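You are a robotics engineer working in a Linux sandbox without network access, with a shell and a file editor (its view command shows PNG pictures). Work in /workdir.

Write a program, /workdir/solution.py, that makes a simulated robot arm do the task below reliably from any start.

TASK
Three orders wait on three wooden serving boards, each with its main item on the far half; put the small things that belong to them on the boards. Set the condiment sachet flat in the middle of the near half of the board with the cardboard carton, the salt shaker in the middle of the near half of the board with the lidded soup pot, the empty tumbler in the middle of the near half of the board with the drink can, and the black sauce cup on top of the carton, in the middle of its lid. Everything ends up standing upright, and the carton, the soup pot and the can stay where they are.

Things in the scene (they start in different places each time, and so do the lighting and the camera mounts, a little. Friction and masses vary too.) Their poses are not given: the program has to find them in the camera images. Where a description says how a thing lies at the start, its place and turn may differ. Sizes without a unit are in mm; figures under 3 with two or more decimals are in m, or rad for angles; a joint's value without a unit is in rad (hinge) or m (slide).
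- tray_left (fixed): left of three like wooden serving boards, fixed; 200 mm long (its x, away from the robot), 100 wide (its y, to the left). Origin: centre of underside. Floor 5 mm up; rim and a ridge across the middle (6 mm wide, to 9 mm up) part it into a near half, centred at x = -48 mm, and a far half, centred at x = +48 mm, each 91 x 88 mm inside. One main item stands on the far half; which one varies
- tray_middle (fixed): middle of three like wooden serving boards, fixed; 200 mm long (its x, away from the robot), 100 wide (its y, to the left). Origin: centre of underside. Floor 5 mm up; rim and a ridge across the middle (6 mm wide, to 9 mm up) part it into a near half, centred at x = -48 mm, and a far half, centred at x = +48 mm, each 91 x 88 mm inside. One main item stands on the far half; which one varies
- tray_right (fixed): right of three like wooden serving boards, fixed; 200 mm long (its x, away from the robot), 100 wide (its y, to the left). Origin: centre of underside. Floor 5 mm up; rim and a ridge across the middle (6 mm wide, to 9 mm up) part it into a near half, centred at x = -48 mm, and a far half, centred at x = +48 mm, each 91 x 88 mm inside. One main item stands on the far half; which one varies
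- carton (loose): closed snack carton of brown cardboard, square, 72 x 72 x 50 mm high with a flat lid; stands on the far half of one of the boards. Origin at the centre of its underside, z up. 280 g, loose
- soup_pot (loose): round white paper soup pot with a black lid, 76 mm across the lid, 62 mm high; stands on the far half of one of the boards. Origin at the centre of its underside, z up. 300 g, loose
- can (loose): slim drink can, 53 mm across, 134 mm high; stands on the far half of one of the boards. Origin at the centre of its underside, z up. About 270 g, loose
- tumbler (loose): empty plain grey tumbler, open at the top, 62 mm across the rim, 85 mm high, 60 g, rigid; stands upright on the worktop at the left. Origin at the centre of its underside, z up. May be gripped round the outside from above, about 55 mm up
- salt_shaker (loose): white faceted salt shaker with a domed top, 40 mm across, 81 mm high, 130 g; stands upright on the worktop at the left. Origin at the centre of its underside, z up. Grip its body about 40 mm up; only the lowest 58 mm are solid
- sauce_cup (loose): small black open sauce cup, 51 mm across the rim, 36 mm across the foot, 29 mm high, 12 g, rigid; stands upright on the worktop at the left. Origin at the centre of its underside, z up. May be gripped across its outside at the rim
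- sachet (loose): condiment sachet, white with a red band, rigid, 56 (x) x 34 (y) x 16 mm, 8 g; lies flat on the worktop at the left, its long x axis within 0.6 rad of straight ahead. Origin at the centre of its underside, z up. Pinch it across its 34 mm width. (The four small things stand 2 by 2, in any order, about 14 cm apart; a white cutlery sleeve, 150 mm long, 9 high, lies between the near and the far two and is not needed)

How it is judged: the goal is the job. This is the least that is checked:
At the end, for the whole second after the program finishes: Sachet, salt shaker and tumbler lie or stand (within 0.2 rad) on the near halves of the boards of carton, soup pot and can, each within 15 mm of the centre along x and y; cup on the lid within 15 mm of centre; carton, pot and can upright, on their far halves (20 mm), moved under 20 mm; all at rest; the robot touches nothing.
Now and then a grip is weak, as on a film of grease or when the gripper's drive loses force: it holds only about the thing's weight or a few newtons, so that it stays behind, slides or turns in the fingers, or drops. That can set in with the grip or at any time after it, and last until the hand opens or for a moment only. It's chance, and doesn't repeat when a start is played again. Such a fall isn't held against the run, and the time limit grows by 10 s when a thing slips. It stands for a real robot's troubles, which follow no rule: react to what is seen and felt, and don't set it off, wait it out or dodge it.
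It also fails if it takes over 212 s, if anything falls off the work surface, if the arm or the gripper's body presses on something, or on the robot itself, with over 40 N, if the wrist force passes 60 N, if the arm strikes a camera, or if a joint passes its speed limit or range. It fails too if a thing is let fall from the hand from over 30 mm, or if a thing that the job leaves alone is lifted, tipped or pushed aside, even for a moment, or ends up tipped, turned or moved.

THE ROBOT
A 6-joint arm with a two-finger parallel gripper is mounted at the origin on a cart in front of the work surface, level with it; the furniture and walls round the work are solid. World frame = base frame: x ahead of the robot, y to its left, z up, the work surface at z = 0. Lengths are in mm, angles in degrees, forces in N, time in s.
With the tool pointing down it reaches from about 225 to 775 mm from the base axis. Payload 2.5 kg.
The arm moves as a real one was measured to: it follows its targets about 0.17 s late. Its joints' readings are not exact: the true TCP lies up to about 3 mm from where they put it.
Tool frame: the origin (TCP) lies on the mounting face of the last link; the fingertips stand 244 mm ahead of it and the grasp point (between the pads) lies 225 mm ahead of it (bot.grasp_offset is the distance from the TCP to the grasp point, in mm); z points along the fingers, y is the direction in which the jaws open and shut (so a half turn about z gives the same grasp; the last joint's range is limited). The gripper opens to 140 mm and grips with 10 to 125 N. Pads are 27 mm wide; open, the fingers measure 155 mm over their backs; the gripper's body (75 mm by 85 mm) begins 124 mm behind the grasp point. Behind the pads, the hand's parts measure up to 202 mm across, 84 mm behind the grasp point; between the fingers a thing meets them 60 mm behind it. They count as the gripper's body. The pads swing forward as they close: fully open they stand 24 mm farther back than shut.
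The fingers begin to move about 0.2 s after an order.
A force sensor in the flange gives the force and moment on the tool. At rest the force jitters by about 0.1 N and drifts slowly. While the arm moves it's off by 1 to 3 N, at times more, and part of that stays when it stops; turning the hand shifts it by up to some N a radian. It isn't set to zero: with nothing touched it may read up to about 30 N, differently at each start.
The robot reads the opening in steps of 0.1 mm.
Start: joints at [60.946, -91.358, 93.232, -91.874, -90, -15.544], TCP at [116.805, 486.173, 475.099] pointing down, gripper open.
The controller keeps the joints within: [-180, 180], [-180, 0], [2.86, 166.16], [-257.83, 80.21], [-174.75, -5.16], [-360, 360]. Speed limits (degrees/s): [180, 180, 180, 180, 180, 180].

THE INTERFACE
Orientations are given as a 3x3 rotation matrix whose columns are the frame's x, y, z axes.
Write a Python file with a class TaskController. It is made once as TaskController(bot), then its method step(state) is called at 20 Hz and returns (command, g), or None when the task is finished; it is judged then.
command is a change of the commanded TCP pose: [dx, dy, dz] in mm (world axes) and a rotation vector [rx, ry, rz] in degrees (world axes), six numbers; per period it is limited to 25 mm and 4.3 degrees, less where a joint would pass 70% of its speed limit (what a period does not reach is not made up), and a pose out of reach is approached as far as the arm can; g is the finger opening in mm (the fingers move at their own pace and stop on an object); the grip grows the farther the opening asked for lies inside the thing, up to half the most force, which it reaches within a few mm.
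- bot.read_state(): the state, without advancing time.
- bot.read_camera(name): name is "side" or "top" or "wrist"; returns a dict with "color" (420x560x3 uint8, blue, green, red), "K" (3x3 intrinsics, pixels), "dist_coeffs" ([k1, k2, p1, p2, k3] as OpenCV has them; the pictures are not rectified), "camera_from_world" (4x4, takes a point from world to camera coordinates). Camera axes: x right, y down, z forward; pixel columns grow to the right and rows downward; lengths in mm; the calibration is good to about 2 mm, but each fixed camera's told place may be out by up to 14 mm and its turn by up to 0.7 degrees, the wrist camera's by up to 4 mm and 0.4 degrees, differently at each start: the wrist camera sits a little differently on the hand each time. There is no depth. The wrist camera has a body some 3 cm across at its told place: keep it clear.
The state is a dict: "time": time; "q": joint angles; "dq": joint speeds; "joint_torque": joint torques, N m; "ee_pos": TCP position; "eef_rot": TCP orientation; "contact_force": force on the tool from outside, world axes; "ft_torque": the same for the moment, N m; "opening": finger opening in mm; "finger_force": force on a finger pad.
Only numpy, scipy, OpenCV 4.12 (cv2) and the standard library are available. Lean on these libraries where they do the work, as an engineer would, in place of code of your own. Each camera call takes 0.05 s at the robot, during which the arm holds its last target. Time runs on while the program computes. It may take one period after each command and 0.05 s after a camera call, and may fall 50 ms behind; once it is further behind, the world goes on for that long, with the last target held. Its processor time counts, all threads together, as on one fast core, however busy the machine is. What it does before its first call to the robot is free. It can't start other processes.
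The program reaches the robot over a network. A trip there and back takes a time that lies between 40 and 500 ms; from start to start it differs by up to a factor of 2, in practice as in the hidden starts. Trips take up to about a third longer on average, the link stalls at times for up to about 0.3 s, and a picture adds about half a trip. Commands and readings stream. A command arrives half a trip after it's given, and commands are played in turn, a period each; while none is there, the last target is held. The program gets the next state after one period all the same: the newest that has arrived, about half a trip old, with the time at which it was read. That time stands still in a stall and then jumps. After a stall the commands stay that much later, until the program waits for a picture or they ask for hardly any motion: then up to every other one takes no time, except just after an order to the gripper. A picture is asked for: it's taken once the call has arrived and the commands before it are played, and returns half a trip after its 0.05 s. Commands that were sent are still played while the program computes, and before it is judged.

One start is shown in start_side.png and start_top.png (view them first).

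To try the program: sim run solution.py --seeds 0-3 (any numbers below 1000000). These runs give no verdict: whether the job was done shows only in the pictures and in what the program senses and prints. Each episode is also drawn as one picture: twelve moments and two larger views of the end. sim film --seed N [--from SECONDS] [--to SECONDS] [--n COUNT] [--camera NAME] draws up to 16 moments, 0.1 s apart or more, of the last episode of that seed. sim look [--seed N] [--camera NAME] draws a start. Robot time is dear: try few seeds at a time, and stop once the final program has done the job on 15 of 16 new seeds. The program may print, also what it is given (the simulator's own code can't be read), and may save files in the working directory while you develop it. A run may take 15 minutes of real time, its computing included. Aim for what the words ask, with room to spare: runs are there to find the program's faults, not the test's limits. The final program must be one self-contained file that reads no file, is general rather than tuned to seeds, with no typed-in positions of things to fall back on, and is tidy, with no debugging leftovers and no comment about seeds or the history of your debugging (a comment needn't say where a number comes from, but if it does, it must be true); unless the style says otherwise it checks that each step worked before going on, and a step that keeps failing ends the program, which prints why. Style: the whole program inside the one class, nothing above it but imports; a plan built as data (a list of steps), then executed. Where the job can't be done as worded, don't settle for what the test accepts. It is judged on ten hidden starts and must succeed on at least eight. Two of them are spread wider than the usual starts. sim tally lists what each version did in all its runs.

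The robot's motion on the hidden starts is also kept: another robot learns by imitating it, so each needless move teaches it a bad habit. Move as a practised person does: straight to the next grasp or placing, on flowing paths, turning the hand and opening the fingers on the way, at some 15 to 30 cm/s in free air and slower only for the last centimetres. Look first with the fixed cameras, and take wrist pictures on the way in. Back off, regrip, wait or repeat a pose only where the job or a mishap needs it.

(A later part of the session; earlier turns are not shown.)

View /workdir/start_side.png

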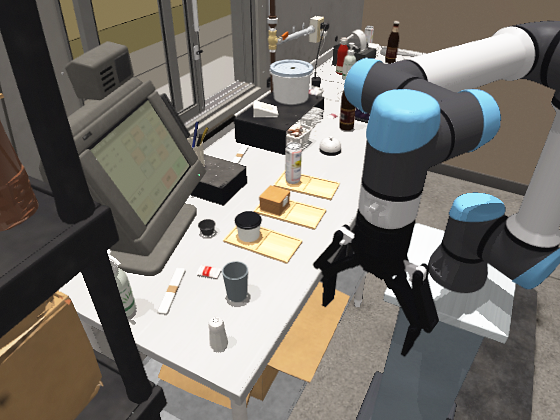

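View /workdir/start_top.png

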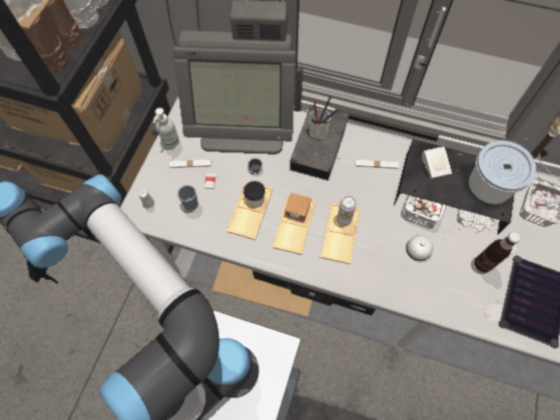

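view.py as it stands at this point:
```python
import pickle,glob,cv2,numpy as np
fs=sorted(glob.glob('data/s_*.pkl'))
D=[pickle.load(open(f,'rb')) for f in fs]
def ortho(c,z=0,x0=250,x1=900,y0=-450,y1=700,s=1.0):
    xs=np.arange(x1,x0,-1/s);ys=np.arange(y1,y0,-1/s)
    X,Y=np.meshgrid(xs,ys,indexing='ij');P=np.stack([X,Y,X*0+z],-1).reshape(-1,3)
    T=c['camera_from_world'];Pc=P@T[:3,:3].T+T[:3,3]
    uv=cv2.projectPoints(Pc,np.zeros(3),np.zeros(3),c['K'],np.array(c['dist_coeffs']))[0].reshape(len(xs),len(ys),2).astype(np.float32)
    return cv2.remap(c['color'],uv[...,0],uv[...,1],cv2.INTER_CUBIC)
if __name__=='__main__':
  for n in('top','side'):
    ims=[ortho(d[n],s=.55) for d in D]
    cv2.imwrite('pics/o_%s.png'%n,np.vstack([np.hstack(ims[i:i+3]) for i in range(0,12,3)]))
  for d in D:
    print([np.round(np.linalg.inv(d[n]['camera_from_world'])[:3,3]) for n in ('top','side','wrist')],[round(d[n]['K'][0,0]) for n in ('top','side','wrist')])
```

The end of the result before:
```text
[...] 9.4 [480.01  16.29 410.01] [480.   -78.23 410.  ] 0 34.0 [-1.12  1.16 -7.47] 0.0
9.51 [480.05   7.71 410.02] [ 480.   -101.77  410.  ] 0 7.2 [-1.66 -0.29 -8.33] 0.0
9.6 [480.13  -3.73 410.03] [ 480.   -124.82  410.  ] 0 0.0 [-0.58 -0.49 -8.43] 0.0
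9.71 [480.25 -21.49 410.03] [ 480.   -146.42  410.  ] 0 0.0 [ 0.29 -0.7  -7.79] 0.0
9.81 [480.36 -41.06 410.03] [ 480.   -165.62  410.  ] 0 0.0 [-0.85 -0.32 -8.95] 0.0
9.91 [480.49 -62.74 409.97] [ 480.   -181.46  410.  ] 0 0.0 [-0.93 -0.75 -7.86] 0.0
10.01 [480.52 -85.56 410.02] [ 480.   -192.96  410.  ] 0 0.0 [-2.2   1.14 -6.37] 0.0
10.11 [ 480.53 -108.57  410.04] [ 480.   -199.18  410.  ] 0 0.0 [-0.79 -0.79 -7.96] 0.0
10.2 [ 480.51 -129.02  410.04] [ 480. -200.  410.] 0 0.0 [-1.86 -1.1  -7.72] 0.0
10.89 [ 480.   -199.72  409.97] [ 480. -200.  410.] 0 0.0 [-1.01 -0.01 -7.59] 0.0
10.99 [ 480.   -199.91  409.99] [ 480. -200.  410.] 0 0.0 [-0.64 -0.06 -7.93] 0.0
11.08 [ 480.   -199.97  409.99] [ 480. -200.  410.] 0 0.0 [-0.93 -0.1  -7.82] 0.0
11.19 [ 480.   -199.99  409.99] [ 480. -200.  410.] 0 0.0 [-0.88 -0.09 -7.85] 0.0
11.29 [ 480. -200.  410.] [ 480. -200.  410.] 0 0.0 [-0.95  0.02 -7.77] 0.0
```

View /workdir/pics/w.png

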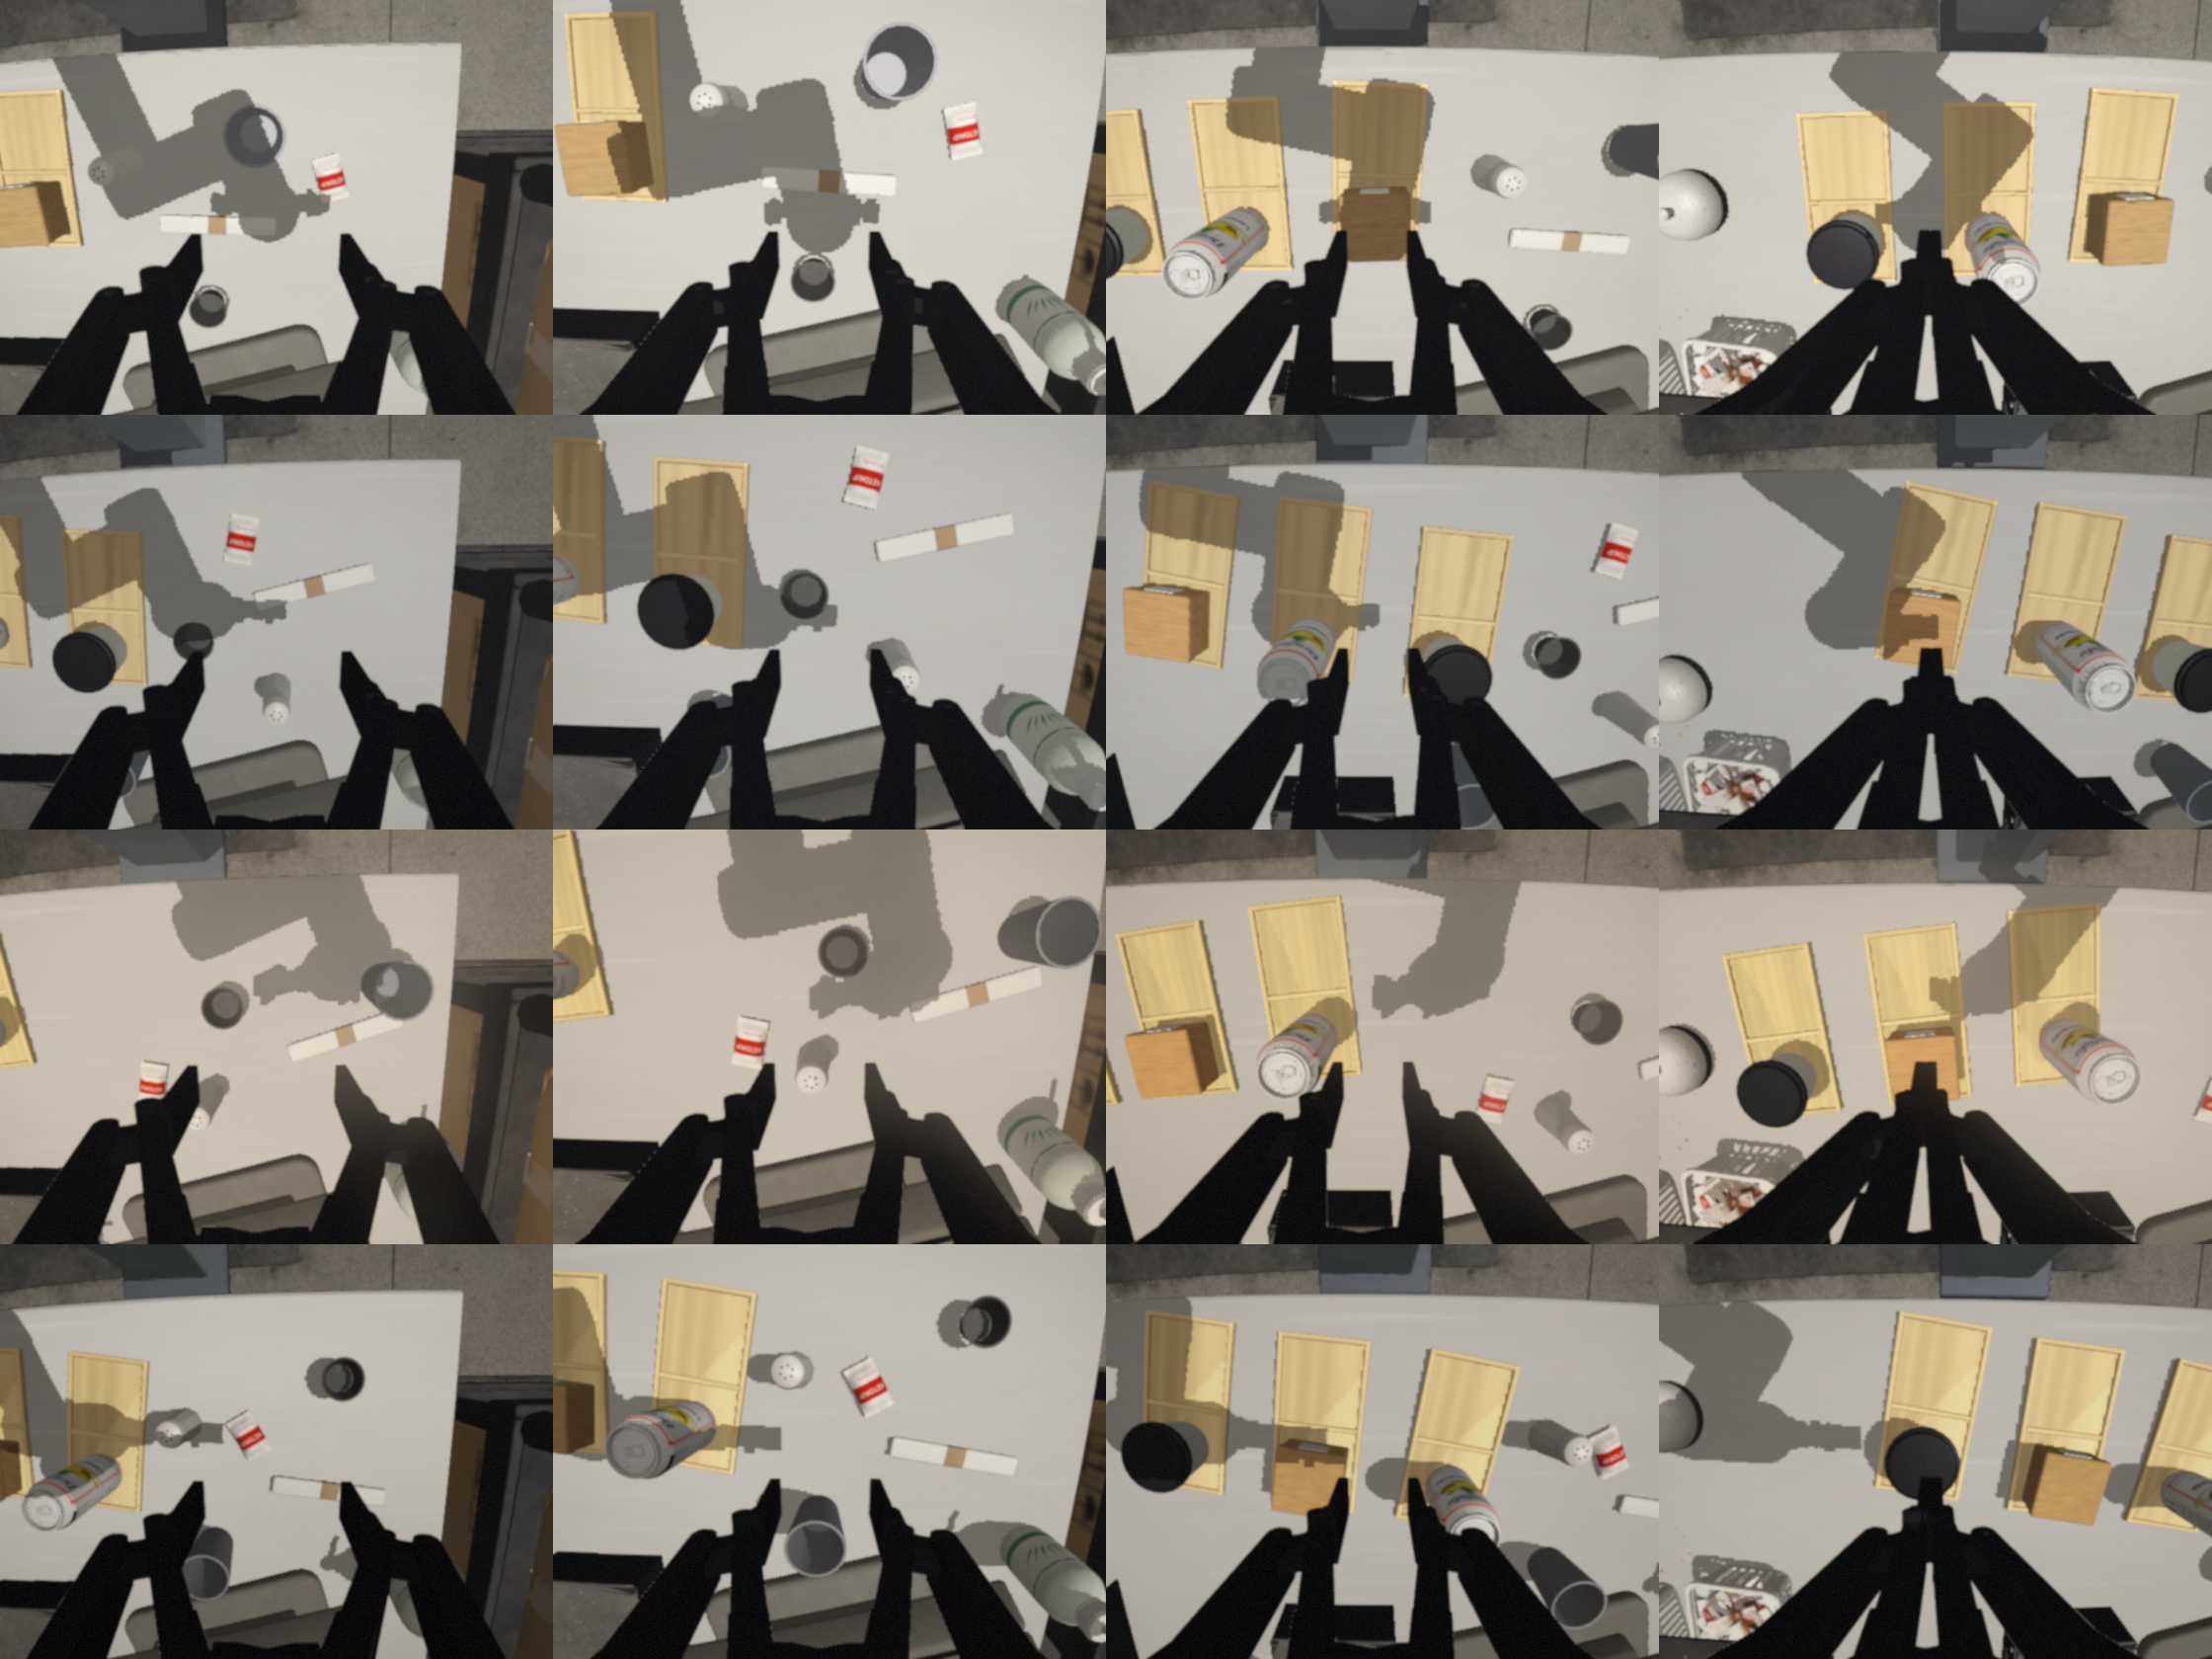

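```bash
cd /workdir; cat > v2.py <<'E'
import pickle,glob,cv2,numpy as np
fs=sorted(glob.glob('data/w_*.pkl'))
P=[pickle.load(open(f,'rb'))[1] for f in fs]
def crop(im,x,y,r,s): return cv2.resize(cv2.getRectSubPix(im,(2*r,2*r),(x,y)),(s,s),interpolation=cv2.INTER_CUBIC)
w=lambda k,i:[p for p in P[k] if p[0]=='wrist'][i][1]['color']
k=1.0127
L=[(0,2,712-553,100),(0,2,898-553,62),(0,2,962-553,130),(0,2,812-553,278),(0,0,105,168),(1,3,1625-1106,720-415),(3,3,1565-1106,1442-1244),(2,2,1050-553,935-830),(3,0,180,1428-1244),(1,2,803-553,595-415),(3,2,815-553,1535-1244),(3,2,985-553,1322-1244)]
ims=[crop(w(a,b),x*k,y*k,55,440) for a,b,x,y in L]
cv2.imwrite('pics/c.png',np.vstack([np.hstack(ims[i:i+4]) for i in (0,4,8)]))
a=cv2.resize(P[0][0][1]['color'][:260,100:400],None,fx=3.5,fy=3.5,interpolation=cv2.INTER_CUBIC)
b=cv2.resize(P[0][1][1]['color'][90:350,30:330],None,fx=3.5,fy=3.5,interpolation=cv2.INTER_CUBIC)
cv2.imwrite('pics/d.png',np.hstack([a,b]))
E
python3 v2.py
```

View /workdir/pics/c.png

View /workdir/pics/d.png

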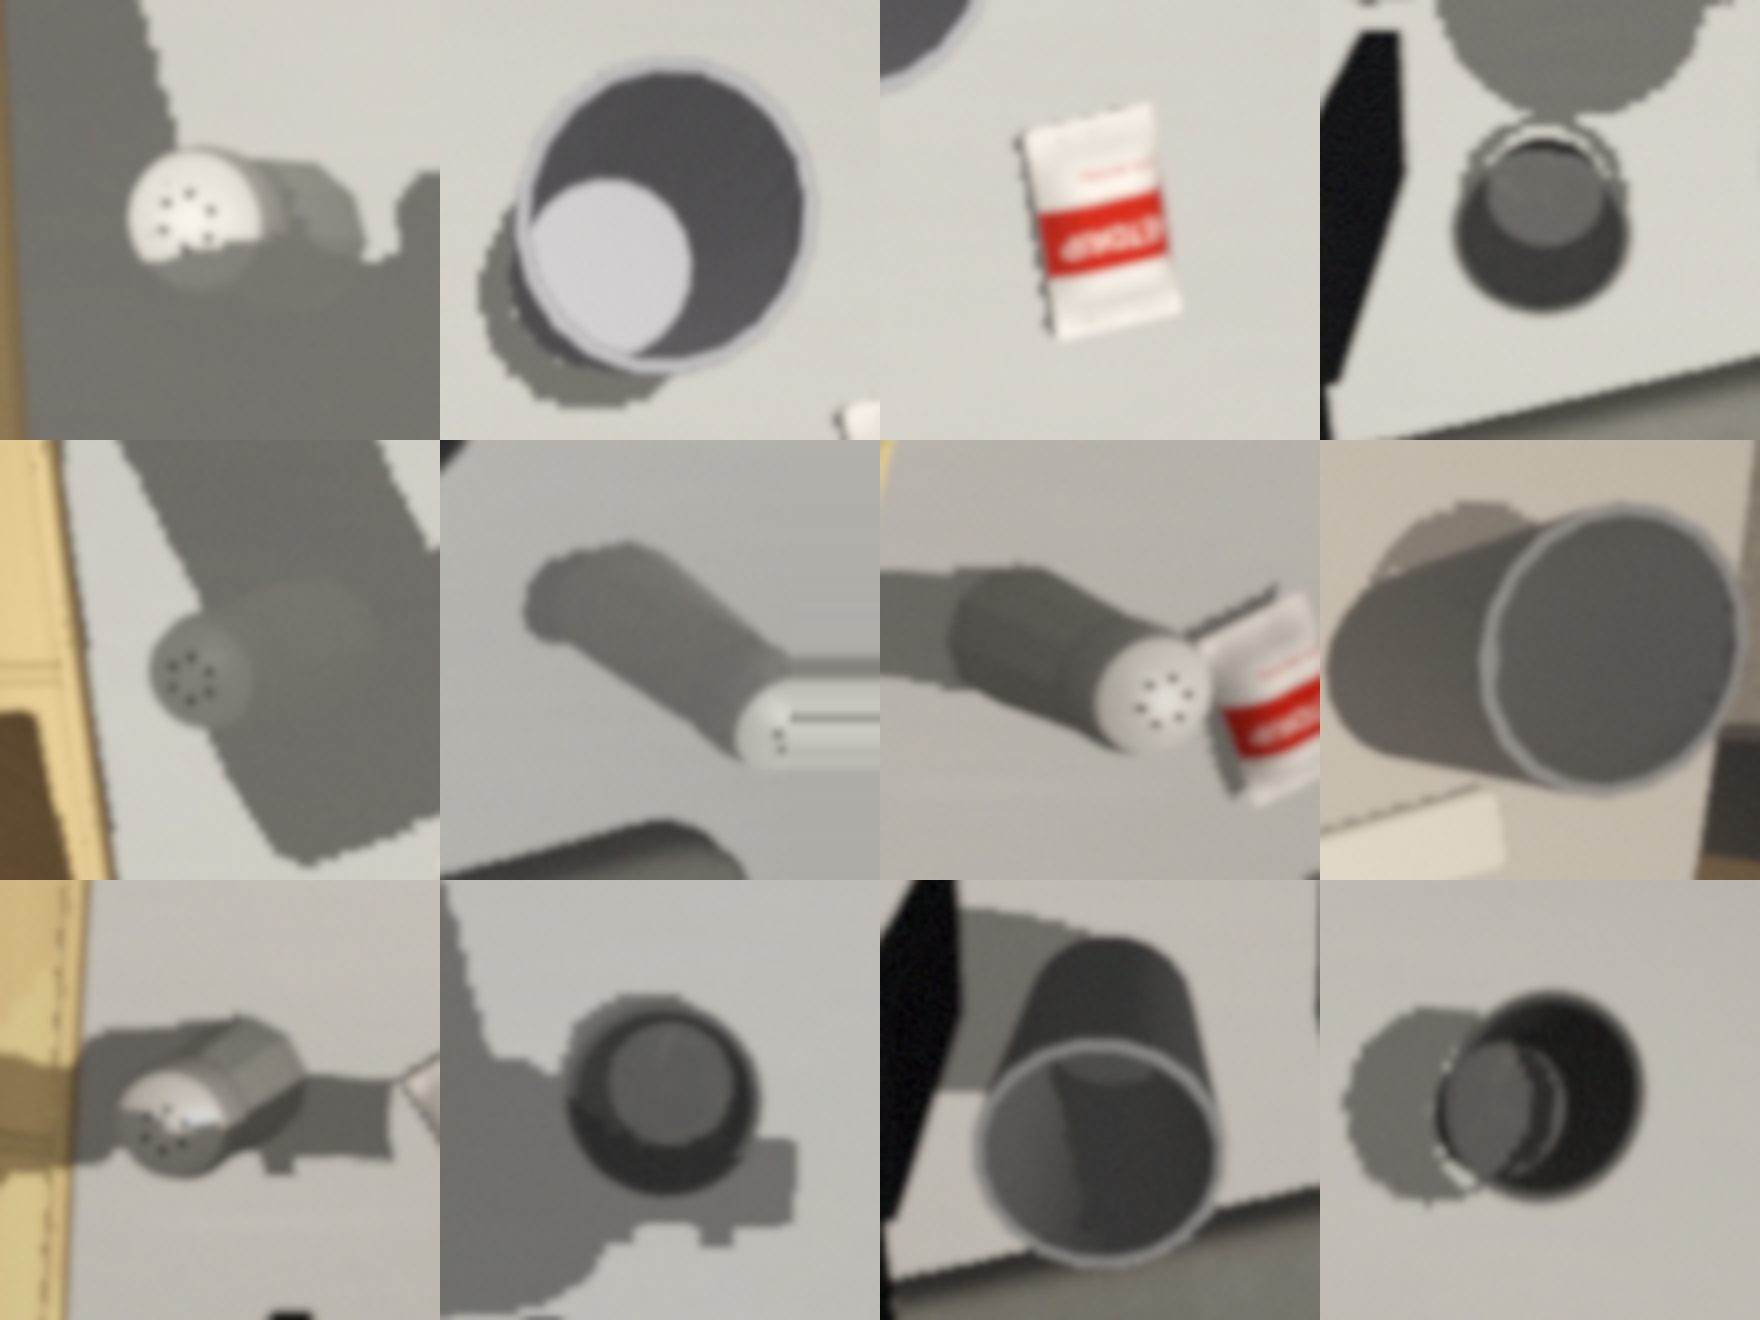

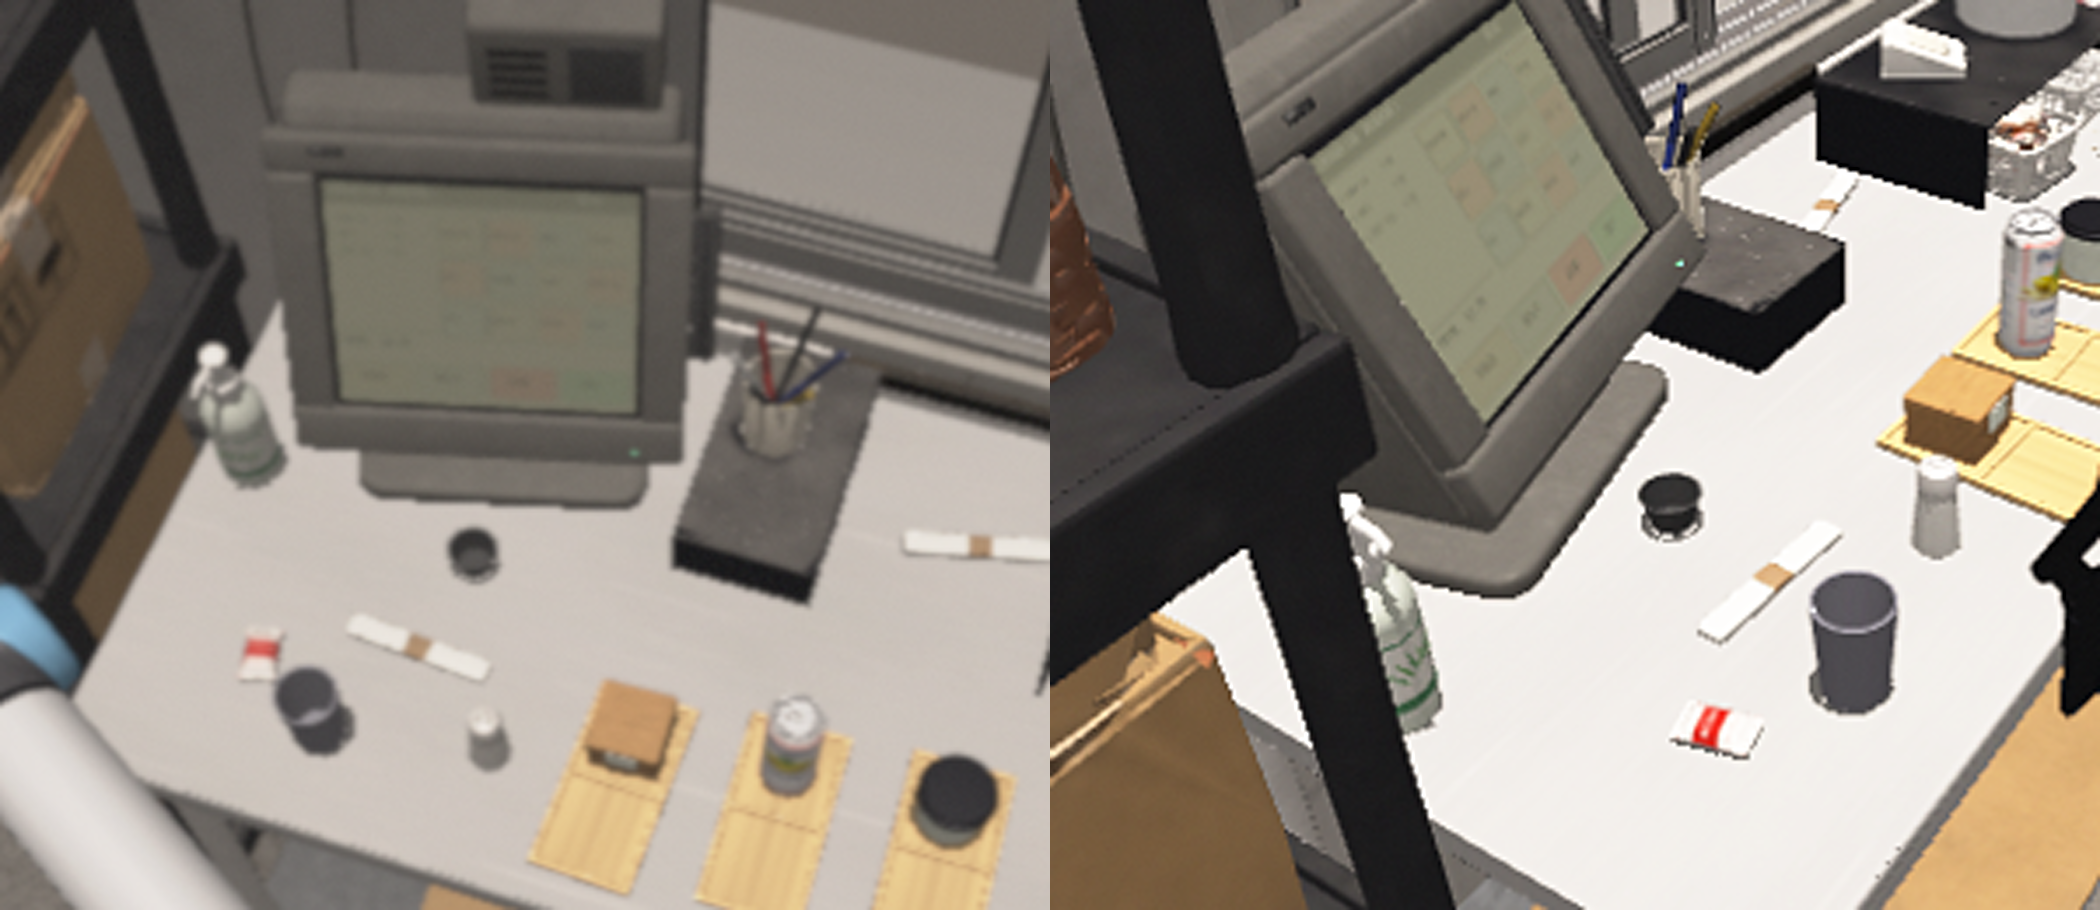

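```bash
cd /workdir; cat > v3.py <<'E'
import pickle,glob,cv2,numpy as np
np.set_printoptions(precision=1,suppress=True,linewidth=200)
fs=sorted(glob.glob('data/w_*.pkl'))
P=[pickle.load(open(f,'rb'))[1] for f in fs]
def ray(c,uv):
    n=cv2.undistortPoints(np.array([[uv]],float),c['K'],np.array(c['dist_coeffs']))[0,0]
    W=np.linalg.inv(c['camera_from_world']);d=W[:3,:3]@np.r_[n,1];return W[:3,3],d/np.linalg.norm(d)
def tri(rs):
    A=sum(np.eye(3)-np.outer(d,d) for o,d in rs);b=sum((np.eye(3)-np.outer(d,d))@o for o,d in rs)
    p=np.linalg.solve(A,b);return p,max(np.linalg.norm(np.cross(p-o,d)) for o,d in rs)
T,S=P[0][0][1],P[0][1][1]
for n,a,b in [('led',(634,452),(1680,263)),('scrLL',(337,400),(1488,422)),('scrLR',(640,415),(1648,232)),('scrUL',(320,180),(1308,158)),('scrUR',(643,190),(1512,5)),('bezLL',(297,415),(1448,474)),('bezLLlow',(300,445),(1492,525)),('baseL',(375,497),(1525,592)),('baseR',(640,505),(1665,395)),('bottle',(213,355),(1350,502)),('box',(675,540),(1755,305)),('boxb',(675,565),(1757,370)),('sachet',(262,650),(1712,726)),('sleeve',(418,647),(1775,577)),('shaker',(484,718),(1938,465))]:
    print(n,*tri([ray(T,(100+a[0]/3.5-.36,a[1]/3.5-.36)),ray(S,(30+(b[0]-1050)/3.5-.36,90+b[1]/3.5-.36))]))
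w=lambda k,i:[p for p in P[k] if p[0]=='wrist'][i][1]
# moving vs still picture
def band(c):
    im=c['color'].astype(float);m=(im[...,2]>1.8*im[...,1])&(im[...,2]>80)
    n,l,st,ce=cv2.connectedComponentsWithStats(cv2.morphologyEx(m.astype(np.uint8),cv2.MORPH_CLOSE,np.ones((5,5))));i=1+np.argmax(st[1:,4]);return ce[i]
for k in range(4):
    o=[]
    for i in range(4):
        c=w(k,i);O,d=ray(c,band(c));o.append((O+d*(14-O[2])/d[2])[:2])
    print(*o)
# orthos of the things on their top planes
from view import ortho
c=w(0,2);ims=[]
for z,uv in [(80,(161,101)),(85,(349,63)),(14,(414,131)),(29,(262,281))]:
    O,d=ray(c,uv);p=O+d*(z-O[2])/d[2]
    im=ortho(c,z,p[0]-40,p[0]+40,p[1]-40,p[1]+40,6)[:480,:480].copy()
    for t in range(0,480,60): im[t,::4]=(0,255,0);im[::4,t]=(0,255,0)
    ims.append(im)
cv2.imwrite('pics/c.png',np.hstack(ims))
E
python3 v3.py
```

View /workdir/pics/c.png

```text
led [738.   90.5 140.3] 4.350857801726035
scrLL [686.3 368.8 168.4] 4.559618030168343
scrLR [766.   94.  162.8] 5.3272628976264
scrUL [782.4 393.2 355.5] 5.886054075423901
scrUR [860.1 123.8 353.8] 3.5790438069061437
bezLL [678.5 410.7 148.6] 12.231897509307446
bezLLlow [659.  405.4 113.7] 4.471158112355262
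baseL [691.4 357.6  -3. ] 6.155795822014513
baseR [767.3  93.6  -4.2] 3.3189814405375637
bottle [686.1 492.5 183.4] 3.7716662744714986
box [698.9  35.1  79.1] 9.21778590095631
boxb [704.8  35.5  10.9] 4.834779288385294
sachet [487.9 394.5   0.3] 3.9756948279237245
sleeve [537.7 248.2   3.8] 3.1369907580867182
shaker [456.9 142.   76.3] 2.4854493956931916
[482.2 403.3] [482.5 403.4] [483.3 401.4] [ 560.9 -157.1]
[413.5 297.4] [413.6 297.5] [413.5 297.2] [414.5 292. ]
[574.9 170.6] [575.3 170.7] [575.5 170. ] [576.5 164.6]
[494.8 304.4] [494.7 304.4] [496.6 303. ] [501.1 299.7]
```

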